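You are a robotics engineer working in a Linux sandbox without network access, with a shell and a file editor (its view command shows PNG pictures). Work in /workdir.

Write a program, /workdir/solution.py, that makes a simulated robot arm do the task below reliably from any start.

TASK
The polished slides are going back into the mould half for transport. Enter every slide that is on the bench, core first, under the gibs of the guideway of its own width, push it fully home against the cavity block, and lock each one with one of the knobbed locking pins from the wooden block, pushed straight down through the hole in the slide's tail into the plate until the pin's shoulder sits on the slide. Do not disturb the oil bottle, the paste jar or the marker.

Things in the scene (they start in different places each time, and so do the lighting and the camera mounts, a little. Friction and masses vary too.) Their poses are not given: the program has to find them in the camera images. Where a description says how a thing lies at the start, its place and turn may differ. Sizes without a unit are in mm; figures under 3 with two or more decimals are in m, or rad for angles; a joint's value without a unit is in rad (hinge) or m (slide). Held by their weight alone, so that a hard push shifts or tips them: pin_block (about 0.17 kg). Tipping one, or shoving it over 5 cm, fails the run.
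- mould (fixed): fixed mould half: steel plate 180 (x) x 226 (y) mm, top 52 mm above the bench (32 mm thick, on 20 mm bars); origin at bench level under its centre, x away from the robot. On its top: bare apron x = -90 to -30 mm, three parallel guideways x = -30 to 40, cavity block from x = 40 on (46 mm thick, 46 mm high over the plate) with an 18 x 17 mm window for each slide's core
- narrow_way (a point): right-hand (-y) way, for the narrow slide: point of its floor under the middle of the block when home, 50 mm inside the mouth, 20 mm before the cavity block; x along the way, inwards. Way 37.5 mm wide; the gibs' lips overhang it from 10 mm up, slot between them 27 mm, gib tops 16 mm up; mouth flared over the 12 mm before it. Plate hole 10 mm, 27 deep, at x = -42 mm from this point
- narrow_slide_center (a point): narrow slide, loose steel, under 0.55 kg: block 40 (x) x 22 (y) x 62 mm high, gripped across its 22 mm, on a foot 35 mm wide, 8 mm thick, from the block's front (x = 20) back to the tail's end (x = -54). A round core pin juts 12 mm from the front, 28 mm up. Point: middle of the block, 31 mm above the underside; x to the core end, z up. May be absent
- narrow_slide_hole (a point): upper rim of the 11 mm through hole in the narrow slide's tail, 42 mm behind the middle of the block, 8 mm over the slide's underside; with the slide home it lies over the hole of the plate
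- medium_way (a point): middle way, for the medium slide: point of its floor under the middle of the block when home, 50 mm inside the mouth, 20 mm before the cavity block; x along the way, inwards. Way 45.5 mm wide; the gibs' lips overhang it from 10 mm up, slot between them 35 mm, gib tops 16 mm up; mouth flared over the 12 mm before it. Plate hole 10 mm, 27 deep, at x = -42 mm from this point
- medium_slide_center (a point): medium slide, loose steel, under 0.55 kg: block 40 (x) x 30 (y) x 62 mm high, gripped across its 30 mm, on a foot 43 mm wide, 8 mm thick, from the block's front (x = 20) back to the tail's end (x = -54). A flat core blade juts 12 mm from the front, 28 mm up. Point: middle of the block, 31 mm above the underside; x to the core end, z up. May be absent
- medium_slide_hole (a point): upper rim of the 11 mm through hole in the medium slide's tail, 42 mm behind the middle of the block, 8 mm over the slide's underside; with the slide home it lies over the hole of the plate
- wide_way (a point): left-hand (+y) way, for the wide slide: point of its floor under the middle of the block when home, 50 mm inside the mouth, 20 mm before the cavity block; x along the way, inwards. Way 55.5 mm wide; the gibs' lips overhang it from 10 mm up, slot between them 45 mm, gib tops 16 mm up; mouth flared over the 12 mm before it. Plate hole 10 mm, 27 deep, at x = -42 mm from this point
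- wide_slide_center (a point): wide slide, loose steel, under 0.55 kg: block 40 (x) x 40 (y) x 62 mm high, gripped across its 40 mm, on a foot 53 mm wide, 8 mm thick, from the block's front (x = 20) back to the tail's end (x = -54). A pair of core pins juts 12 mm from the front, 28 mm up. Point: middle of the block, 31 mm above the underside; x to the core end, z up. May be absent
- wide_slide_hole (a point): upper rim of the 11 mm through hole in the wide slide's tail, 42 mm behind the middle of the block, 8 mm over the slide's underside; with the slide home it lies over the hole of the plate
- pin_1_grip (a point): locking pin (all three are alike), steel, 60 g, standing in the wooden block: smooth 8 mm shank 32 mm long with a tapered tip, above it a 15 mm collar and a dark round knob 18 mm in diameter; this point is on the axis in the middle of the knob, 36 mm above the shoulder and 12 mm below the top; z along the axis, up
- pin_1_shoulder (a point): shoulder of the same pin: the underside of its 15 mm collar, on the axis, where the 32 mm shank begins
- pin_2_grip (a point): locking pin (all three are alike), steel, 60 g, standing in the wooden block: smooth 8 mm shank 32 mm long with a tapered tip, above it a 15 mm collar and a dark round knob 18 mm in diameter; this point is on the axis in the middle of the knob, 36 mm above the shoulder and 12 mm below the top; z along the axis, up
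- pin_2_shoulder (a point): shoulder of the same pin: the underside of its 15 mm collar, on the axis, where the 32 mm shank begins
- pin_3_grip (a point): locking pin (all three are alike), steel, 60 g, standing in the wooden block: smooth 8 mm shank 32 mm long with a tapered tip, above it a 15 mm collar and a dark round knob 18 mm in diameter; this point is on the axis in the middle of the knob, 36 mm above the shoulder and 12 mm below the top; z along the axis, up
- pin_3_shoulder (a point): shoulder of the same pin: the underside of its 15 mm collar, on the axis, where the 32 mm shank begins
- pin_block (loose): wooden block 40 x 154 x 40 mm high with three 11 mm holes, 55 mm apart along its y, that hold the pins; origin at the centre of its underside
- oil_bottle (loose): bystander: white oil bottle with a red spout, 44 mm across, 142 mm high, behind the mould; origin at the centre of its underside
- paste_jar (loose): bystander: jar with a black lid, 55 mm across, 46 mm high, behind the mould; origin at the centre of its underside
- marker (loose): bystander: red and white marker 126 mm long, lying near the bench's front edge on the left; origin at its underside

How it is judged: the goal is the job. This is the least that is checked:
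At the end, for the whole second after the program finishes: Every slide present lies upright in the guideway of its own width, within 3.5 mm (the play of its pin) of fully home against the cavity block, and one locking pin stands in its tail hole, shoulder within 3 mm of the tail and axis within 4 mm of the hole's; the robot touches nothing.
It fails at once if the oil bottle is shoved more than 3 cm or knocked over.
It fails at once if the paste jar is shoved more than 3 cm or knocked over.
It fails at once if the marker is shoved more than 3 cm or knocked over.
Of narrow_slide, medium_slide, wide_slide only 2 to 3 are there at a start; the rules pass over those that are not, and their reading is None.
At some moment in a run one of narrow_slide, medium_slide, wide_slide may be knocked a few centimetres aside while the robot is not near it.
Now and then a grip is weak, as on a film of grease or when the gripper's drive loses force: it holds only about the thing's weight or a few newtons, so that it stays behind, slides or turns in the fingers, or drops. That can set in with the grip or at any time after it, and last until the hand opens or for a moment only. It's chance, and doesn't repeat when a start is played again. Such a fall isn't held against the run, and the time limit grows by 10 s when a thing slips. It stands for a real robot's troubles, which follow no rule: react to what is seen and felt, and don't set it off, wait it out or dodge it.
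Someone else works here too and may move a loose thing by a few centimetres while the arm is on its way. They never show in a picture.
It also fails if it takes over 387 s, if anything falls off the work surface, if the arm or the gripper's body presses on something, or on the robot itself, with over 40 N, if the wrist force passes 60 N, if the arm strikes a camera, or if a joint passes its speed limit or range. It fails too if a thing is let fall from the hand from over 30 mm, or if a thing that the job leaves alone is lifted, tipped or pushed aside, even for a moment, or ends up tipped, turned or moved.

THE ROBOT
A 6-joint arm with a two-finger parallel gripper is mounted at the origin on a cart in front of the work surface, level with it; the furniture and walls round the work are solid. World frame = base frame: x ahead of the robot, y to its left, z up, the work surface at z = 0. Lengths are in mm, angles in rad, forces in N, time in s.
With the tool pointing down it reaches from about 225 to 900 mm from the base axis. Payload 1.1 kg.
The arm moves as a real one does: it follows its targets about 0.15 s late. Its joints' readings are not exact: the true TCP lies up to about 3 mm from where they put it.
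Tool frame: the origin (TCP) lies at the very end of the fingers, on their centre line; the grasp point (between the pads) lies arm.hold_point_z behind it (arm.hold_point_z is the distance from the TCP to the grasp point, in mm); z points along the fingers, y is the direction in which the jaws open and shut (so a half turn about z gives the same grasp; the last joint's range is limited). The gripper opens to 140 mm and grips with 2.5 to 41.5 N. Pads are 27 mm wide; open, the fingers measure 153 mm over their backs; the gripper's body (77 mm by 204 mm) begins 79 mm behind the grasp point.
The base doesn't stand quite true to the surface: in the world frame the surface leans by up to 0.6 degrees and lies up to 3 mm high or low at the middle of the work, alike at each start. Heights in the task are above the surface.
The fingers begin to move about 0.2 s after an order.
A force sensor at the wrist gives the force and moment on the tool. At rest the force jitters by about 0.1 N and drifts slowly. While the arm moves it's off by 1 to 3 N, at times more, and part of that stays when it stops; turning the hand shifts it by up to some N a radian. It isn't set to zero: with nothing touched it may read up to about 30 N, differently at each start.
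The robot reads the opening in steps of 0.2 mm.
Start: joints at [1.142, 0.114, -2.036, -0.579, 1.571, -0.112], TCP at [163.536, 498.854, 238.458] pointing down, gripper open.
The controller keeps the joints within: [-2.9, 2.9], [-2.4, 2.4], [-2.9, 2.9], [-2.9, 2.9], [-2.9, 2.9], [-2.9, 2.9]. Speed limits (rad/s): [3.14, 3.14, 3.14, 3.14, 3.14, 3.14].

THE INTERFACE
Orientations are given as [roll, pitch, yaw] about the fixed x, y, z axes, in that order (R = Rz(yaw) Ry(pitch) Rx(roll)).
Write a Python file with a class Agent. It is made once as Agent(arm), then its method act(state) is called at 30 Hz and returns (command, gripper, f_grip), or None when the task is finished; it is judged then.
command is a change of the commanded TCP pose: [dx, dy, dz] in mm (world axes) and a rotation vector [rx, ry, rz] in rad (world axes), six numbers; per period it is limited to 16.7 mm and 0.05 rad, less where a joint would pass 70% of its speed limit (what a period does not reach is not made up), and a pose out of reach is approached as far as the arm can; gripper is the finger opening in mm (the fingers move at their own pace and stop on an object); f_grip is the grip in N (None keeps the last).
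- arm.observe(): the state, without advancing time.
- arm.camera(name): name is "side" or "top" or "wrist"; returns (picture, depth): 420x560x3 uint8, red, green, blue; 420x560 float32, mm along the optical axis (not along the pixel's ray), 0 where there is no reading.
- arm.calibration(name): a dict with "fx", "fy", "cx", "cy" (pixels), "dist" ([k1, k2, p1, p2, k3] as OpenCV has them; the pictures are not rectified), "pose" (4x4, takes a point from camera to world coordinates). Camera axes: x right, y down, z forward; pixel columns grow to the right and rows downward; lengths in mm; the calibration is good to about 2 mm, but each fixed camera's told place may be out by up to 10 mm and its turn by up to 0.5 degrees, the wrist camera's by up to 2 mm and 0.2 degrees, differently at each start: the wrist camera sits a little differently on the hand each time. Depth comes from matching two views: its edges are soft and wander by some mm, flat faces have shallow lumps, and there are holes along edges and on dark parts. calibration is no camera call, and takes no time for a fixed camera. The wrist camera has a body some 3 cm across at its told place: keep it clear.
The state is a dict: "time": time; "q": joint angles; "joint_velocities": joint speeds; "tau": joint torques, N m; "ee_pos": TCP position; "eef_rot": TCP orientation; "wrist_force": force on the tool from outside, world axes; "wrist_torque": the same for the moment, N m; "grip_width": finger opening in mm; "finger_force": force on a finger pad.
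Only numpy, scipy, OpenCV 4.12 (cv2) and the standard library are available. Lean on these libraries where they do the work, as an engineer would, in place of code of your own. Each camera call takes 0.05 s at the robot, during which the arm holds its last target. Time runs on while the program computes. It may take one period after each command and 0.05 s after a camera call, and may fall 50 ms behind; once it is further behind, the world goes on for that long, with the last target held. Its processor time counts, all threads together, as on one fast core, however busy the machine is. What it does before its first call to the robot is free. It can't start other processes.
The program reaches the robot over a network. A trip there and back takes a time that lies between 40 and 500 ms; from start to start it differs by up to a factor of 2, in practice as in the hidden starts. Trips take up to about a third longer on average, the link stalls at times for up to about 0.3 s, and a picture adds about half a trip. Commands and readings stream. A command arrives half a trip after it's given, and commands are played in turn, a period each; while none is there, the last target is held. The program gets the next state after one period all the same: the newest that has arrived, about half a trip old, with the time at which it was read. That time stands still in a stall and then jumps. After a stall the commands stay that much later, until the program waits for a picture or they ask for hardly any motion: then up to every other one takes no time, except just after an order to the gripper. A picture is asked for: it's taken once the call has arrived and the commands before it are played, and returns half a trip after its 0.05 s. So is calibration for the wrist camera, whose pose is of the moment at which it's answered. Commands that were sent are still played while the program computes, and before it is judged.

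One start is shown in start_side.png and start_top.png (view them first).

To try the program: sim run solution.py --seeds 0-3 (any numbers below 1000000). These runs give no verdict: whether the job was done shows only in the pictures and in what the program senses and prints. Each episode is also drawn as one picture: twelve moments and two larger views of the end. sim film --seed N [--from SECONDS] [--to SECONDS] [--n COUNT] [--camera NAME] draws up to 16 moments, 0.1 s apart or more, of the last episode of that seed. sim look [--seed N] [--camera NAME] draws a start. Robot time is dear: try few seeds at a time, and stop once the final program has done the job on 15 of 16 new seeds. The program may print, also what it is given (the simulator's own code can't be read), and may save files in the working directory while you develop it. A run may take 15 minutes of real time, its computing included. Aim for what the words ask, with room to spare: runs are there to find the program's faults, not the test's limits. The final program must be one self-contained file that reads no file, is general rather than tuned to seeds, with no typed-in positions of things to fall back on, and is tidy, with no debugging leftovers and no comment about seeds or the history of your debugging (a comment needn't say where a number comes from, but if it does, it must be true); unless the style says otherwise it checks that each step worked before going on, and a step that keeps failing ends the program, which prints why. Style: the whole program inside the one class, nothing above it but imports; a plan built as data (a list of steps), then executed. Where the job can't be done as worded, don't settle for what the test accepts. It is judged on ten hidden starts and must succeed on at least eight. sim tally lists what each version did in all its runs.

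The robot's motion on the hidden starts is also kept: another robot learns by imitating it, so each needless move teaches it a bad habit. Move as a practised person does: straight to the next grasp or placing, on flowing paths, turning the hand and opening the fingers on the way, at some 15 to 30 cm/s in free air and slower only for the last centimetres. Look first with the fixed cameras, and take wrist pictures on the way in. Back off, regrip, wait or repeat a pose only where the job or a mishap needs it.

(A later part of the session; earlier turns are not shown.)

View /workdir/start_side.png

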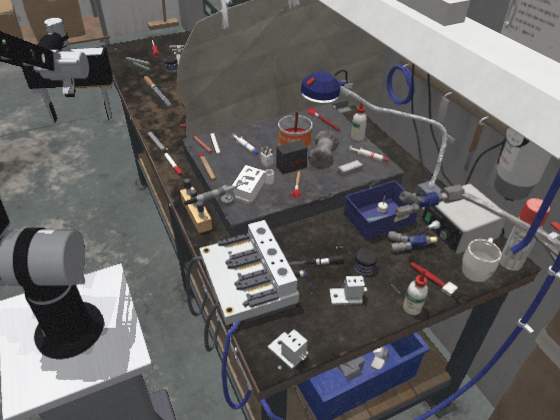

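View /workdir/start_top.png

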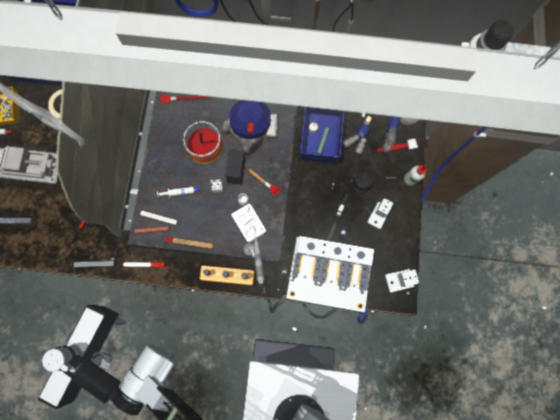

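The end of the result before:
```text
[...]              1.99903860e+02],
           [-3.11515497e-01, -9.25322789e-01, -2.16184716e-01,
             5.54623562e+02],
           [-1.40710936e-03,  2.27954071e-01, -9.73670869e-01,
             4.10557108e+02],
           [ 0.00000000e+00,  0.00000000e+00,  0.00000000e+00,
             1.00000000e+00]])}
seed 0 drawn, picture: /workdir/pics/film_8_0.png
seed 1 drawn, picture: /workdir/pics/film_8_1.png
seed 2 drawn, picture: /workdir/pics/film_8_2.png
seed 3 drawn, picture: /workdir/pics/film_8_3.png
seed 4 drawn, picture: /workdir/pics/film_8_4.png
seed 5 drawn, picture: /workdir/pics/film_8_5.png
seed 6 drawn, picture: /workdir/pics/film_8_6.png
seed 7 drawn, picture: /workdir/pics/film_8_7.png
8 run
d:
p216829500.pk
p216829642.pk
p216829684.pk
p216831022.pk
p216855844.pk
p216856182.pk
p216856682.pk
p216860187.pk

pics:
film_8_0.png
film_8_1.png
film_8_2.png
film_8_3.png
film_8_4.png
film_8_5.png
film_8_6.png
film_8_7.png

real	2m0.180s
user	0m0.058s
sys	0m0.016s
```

```bash
cd /workdir; cat > u.py <<'E'
import numpy as np, cv2, pickle, glob
def K(c): return np.array([[c['fx'],0,c['cx']],[0,c['fy'],c['cy']],[0,0,1]])
def cloud(d,c):
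    v,u=np.mgrid[:420,:560]
    n=cv2.undistortPoints(np.c_[u.ravel(),v.ravel()].astype(float)[:,None],K(c),c['dist']).reshape(420,560,2)
    P=np.dstack([n*d[...,None],d])
    return P@c['pose'][:3,:3].T+c['pose'][:3,3]
def proj(P,c):
    T=np.linalg.inv(c['pose']); Q=P.reshape(-1,3)@T[:3,:3].T+T[:3,3]
    n=Q[:,:2]/Q[:,2:]; n=n*(1+c['dist'][0]*(n**2).sum(1,keepdims=True))
    return (n*[c['fx'],c['fy']]+[c['cx'],c['cy']]).reshape(*P.shape[:-1],2)
def ortho(im,c,z,x0=250,x1=750,y0=-400,y1=400,r=1.):
    X,Y=np.meshgrid(np.arange(x1,x0,-r),np.arange(y1,y0,-r),indexing='ij')
    uv=proj(np.dstack([X,Y,X*0+z]),c).astype(np.float32)
    return cv2.remap(im,uv[...,0],uv[...,1],cv2.INTER_CUBIC if im.ndim==3 else cv2.INTER_NEAREST)
def col(z,a,b):
    return cv2.applyColorMap(np.clip((z-a)/(b-a)*255,0,255).astype(np.uint8),cv2.COLORMAP_TURBO)
E
cat > v.py <<'E'
from u import *
F=sorted(glob.glob('d/p*.pk'))
A=[];B=[]
for f in F:
    D=pickle.load(open(f,'rb'))
    im,d,c=D['top']; P=cloud(d,c); z=col(P[...,2],-10,110); z[d==0]=0
    A.append(ortho(im[...,::-1].copy(),c,50)); B.append(ortho(z,c,50))
cv2.imwrite('a.png',np.vstack([np.hstack(A[i:i+2]) for i in (0,2,4,6)]))
cv2.imwrite('b.png',np.vstack([np.hstack(B[i:i+2]) for i in (0,2,4,6)]))
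E
python3 v.py
```

View /workdir/a.png

View /workdir/b.png

View /workdir/pics/film_8_0.png

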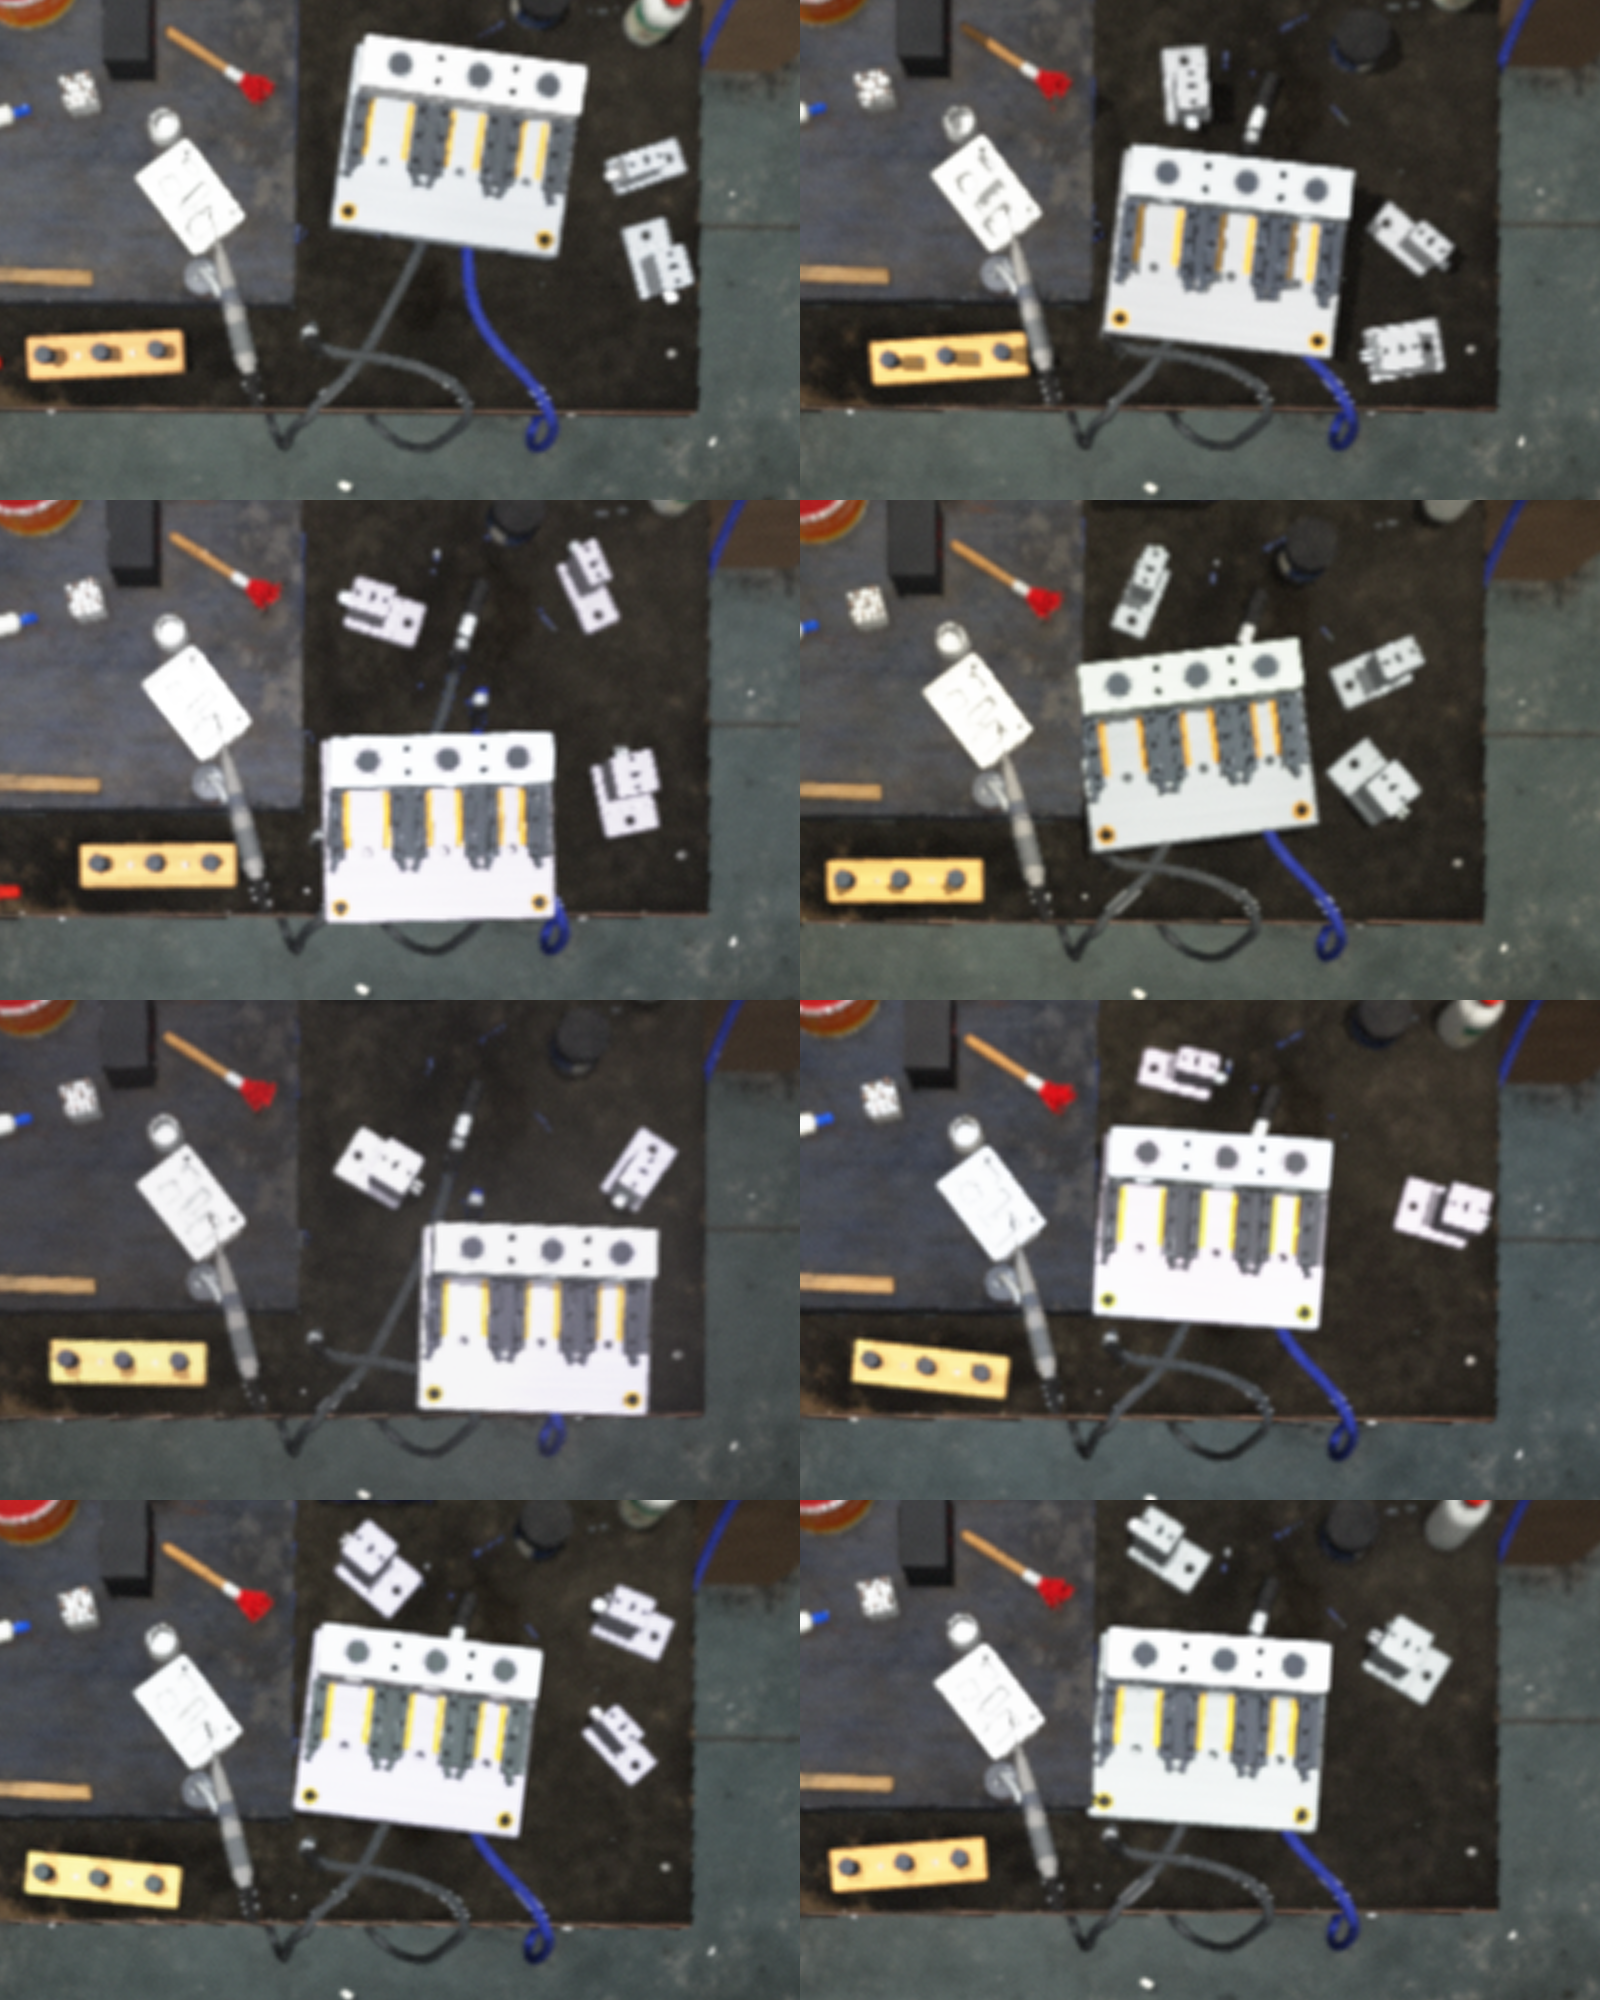

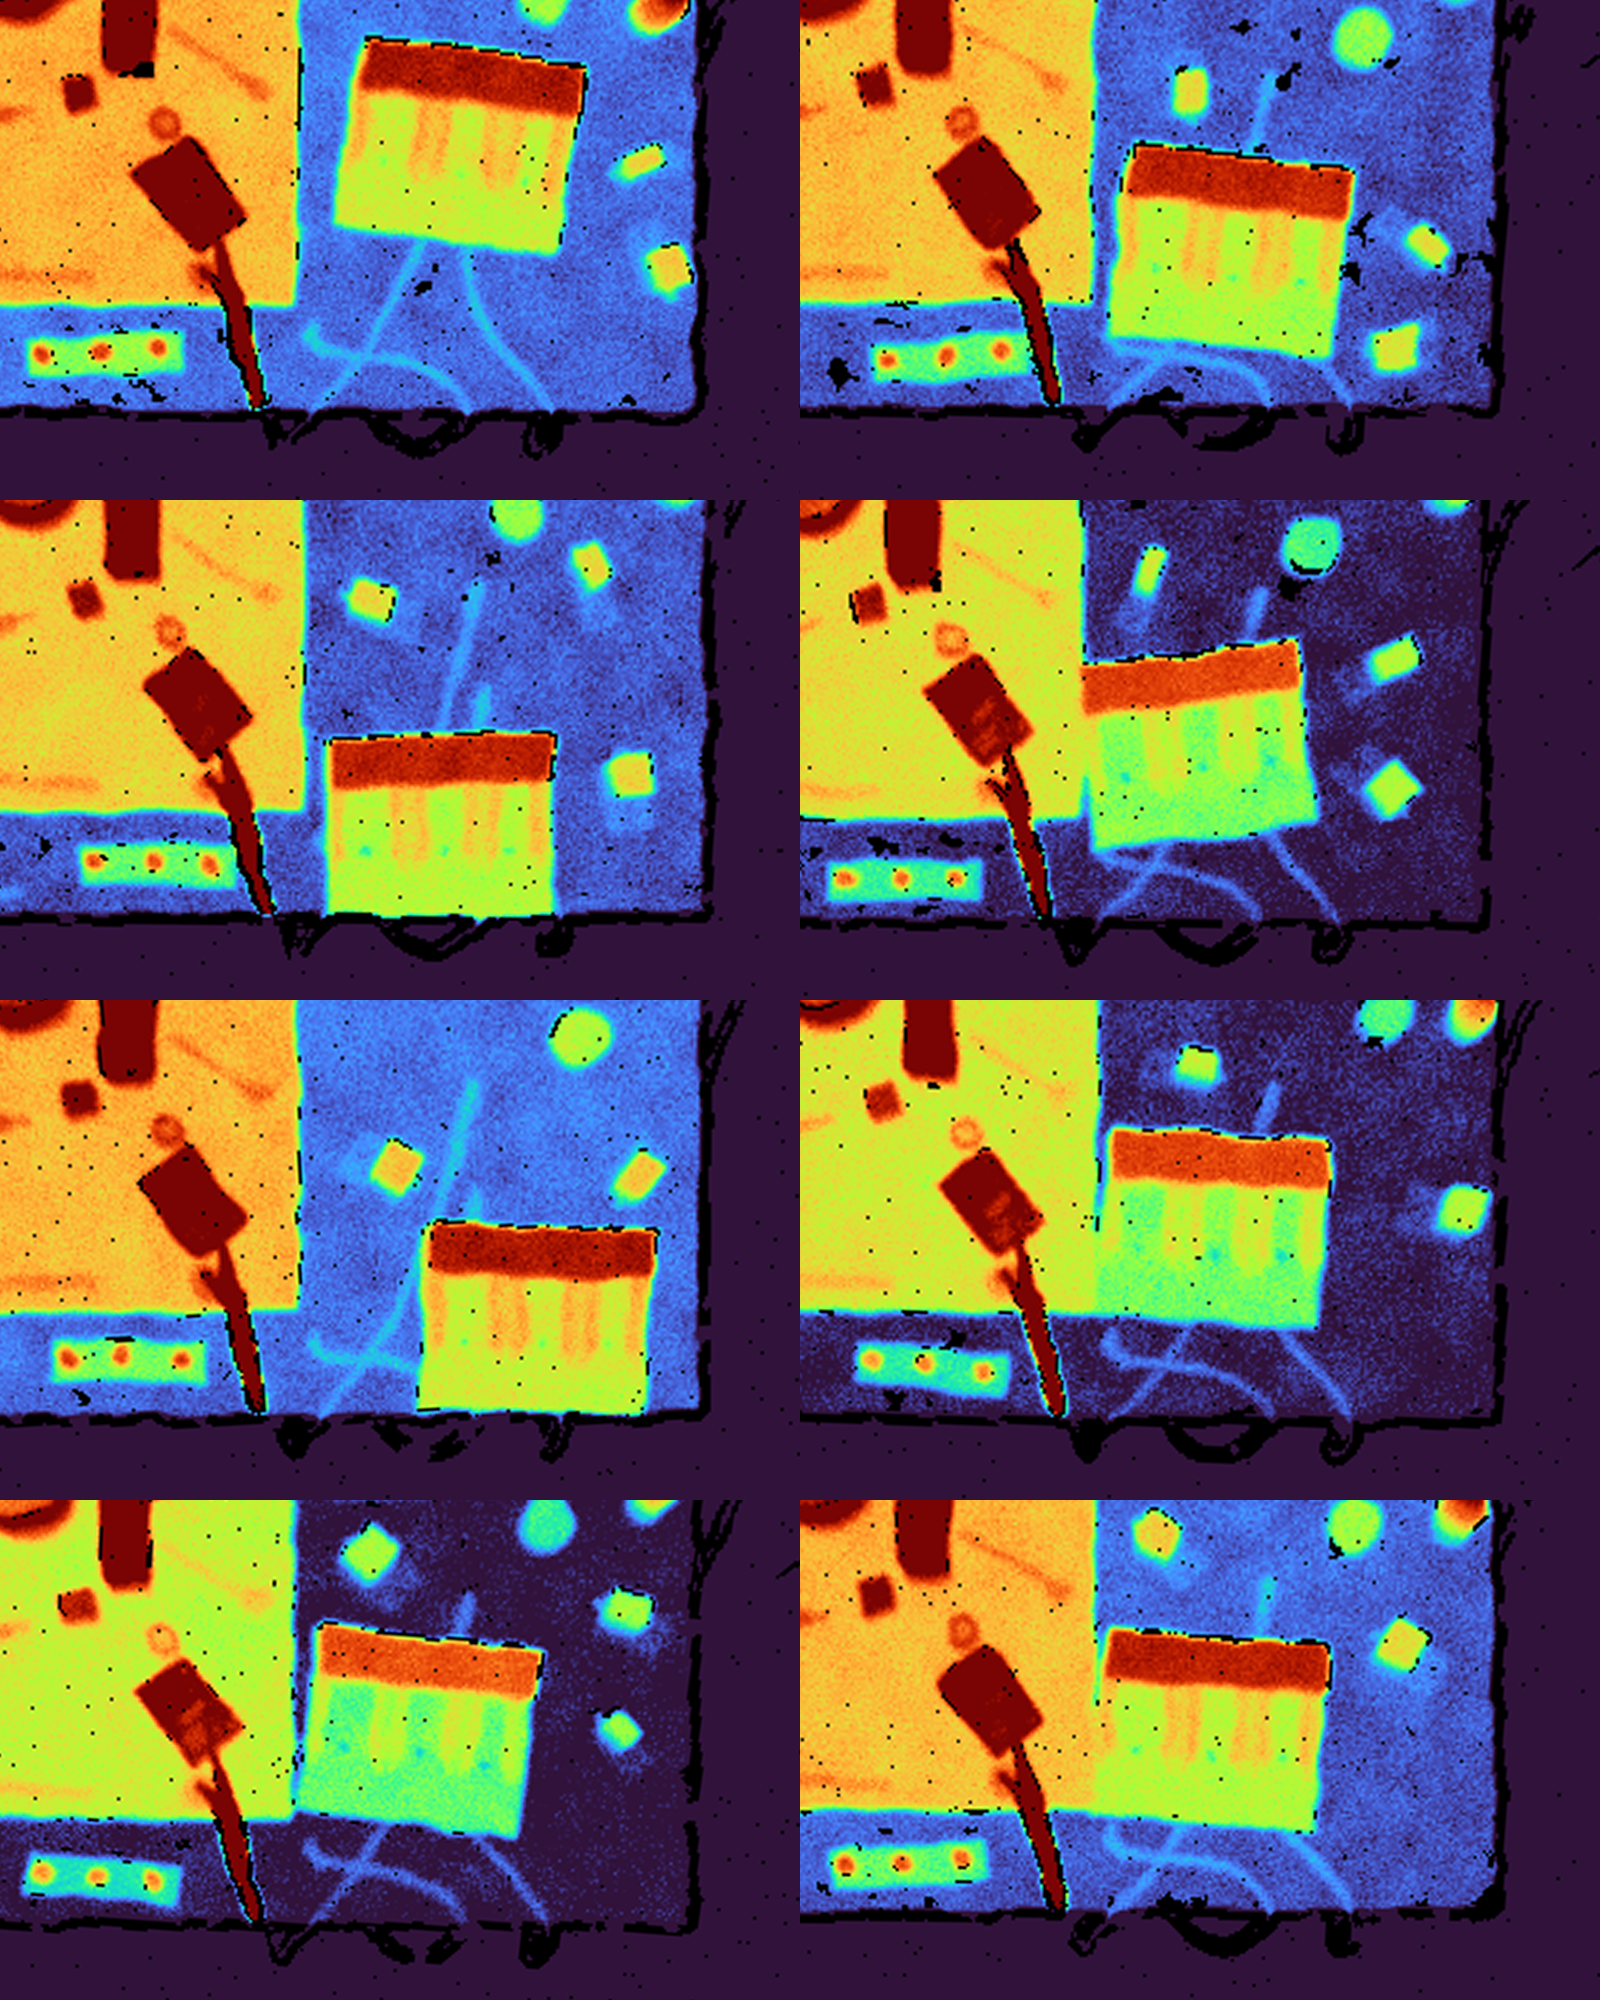

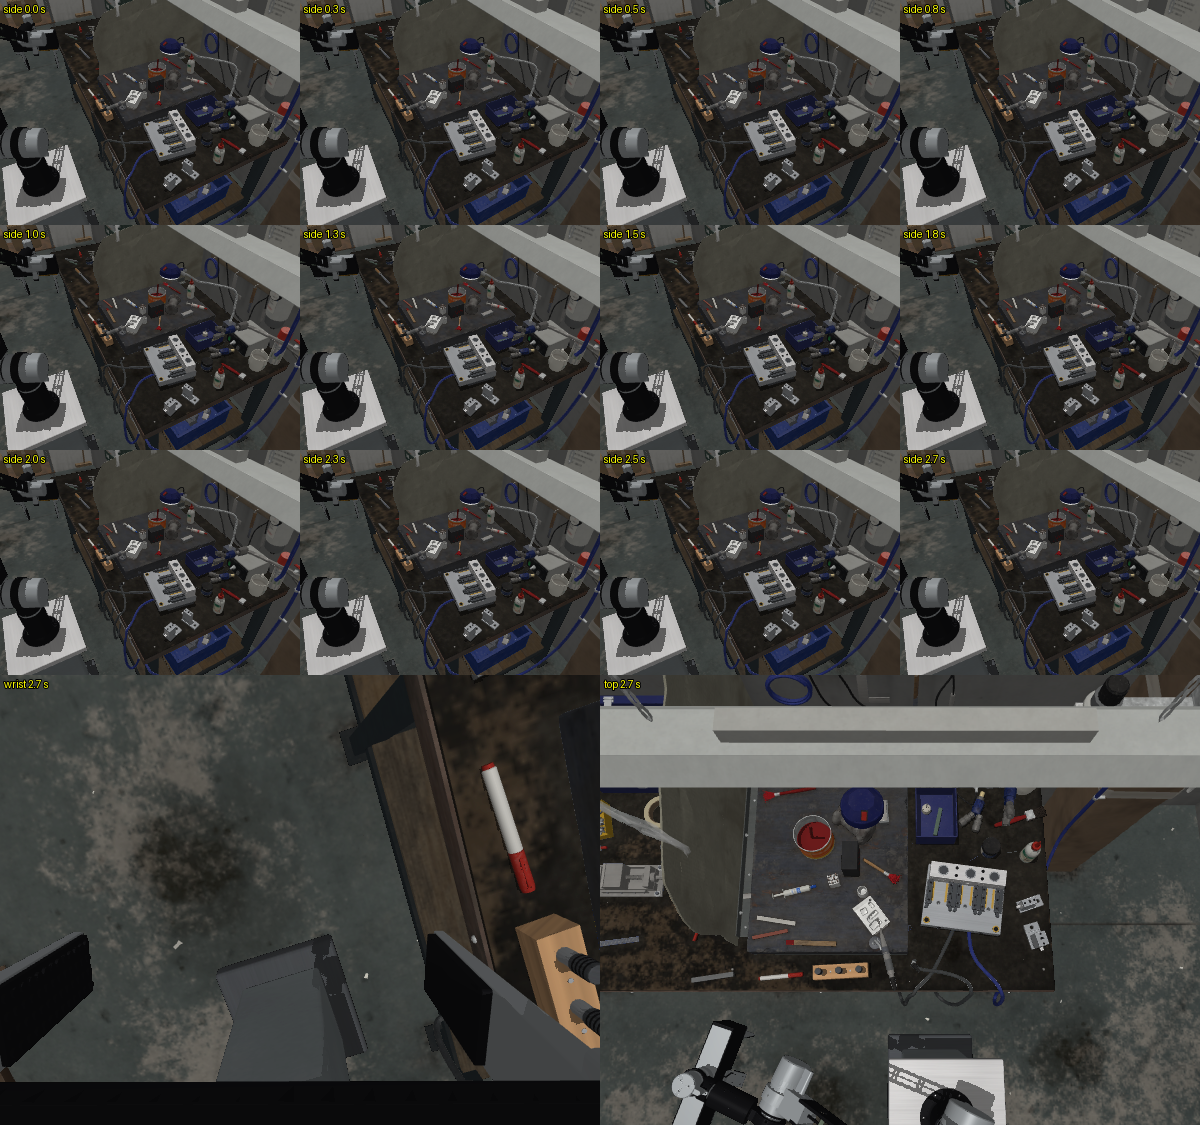

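```bash
cd /workdir; cat > v.py <<'E'
from u import *
from scipy.spatial.transform import Rotation as R
F=sorted(glob.glob('d/p*.pk'))
D=pickle.load(open(F[1],'rb'))
H=np.full((300,400),-50.)
for n in ['top','side']:
    im,d,c=D[n]; P=cloud(d,c)[d>0]
    i=((1100-P[:,0])/4).astype(int); j=((900-P[:,1])/4).astype(int); k=(i>=0)&(i<300)&(j>=0)&(j<400)&(P[:,2]<900)
    np.maximum.at(H,(i[k],j[k]),P[k,2])
o=cv2.resize(col(H,-50,450),None,fx=3,fy=3,interpolation=0)
for x in range(0,1100,100): cv2.putText(o,str(x),(0,int((1100-x)*.75)),0,.4,(255,255,255))
for y in range(-600,900,100): cv2.putText(o,'|'+str(y),(int((900-y)*.75),890),0,.4,(255,255,255))
cv2.imwrite('a.png',o)
np.set_printoptions(linewidth=250,suppress=True,precision=3)
print(H[(1100-640)//4:(1100-320)//4:3,(900-280)//4:(900-100)//4:2].astype(int))
for f in F:
    D=pickle.load(open(f,'rb'));st=D['st'];T=np.eye(4);T[:3,:3]=R.from_euler('xyz',st['eef_rot']).as_matrix();T[:3,3]=st['ee_pos']
print(np.linalg.inv(T)@D['wrist'][2]['pose'])
im,d,c=D['wrist']; c=dict(c,pose=np.linalg.inv(T)@c['pose']); P=cloud(d,c); z=col(d,80,250); z[d==0]=0
cv2.imwrite('b.png',cv2.resize(np.hstack([im[...,::-1],z]),None,fx=1.6,fy=1.6))
E
python3 v.py
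```

View /workdir/a.png

View /workdir/b.png

```text
[[ 69  68  70  73  72  78  77  70  76  70  70  66  71  74  75  73  74  72  70  70  75  56   7]
 [ 73  73  71  72  94  95  93  89  65  67  67  69  64  67  71  74  68  74  71  71  70  62   8]
 [ 69  92  69  94  85  98  95  91  70  66  66  68  66  71  68  72 -50  66  69  73  70  63   3]
 [ 66  71  70  71  82  81  97 -50  66  81  68  66  69  70  71  72  68  70  70  68  73  73  78]
 [-50  69  70  66 -50  91 124 115 119  66  65  72  70  67  65  70  68  72  67  65  70  55   8]
 [ 71  69  71 122  98 117 126 132 135 138 127  69  71  68  69  69  69  67  69  67  68  74  80]
 [ 67  72 -50 107 118 133 135 136 135 130 136 124 -50  70  69  74  69  68  67  65  70  74   2]
 [ 69 126  67 107 137 134 130 134 134 133 127 127 121  68  83  68  68  69  69  67  70  44   6]
 [ 69  68  69  63 129 135 128 130 121 121 123 127 130 124 101  72  70  66  66  72  68  41   3]
 [ 69  68  71  71  67 -50 133 127 121 117 124 127 128 127 111  79  67  67  65  68  69  49   4]
 [ 70  69  97  66  71  71 124 126 128 120 116 122 122 125 120  69  68  67  66  69  68  49   7]
 [ 72  67  81  71  67 107 111 119 120 117 119 123 116  70  64  68  70  66  68  71  69  61  56]
 [ 66  77  67  66  68  66  79 108  94 115 126 128  67  74  70  68  68  69  65  67  69  60   3]
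 [ 66  81  71  68  65  64  73  78  82  94 114 130 132  63  69  70  68  72  67  65  66  57  53]
 [ 74  68  69  70  72  70  67  68  84  90 127 118 136 138  92  67  70  67  69  64  63  70  -2]
 [ 74  72  69  68  68  65  67  72  66  95 132 140 140 145 143  83  64  67  75  67  65  52  50]
 [ 46  32  45  47  53  61  70  70  69  72  69  61 145 148 148 124  51  52  55  39  40  13   3]
 [  5   2   5   6   6   5   9   7   8   4   3   1 141   4 149 143   2  16  23  -2   0   0   0]
 [ 24  17   4  13   7  12  18  20  22  14  27  18  19 145 146 150  16   4  11  20   3  40   7]
 [ 26  18  26  44  52  65  44  42  40  43  61  46 139  43 149 155 127   5   3   0   4   9  12]
 [ 78  39  82  83  85  38  41  42  43  87 129 135  42  39 150 152 149   5   3   0  -4   1   5]
 [ 78  81  80  92  75  45 101  52  62  76  51  45  43 146  25 156 159   3   0   1   1   3   4]
 [ 41  38  44  36  37  42  37  41   9  12   8   5   6   3 149 148 157  20   3   3   0   0   2]
 [ -1   5  67   4   3   2  -1   5   2   3   5   2 124   3   6 150 160 149   3   2   4   4   0]
 [  4   6   4   6   3   2   1   0   3   1   6   3 129   1   6 148 156 153   6   1   0   3   3]
 [-50 -50 -50 -50 -50 -50 -50 -50 -50 -50 -50 -50 -50 -50 -50 -50 -50 -50 -50 -50 -50 -50  -9]
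 [-50 -50 -50 -50 -50 -50 -50 -50 -50 -50 -50 -50 -50 -50 -50 -50 -50 -50 -50 -50 -50 -50 -50]]
[[   0.      -0.974   -0.226   64.695]
 [   1.       0.      -0.001   17.223]
 [   0.001   -0.226    0.974 -172.99 ]
 [   0.       0.       0.       1.   ]]
```

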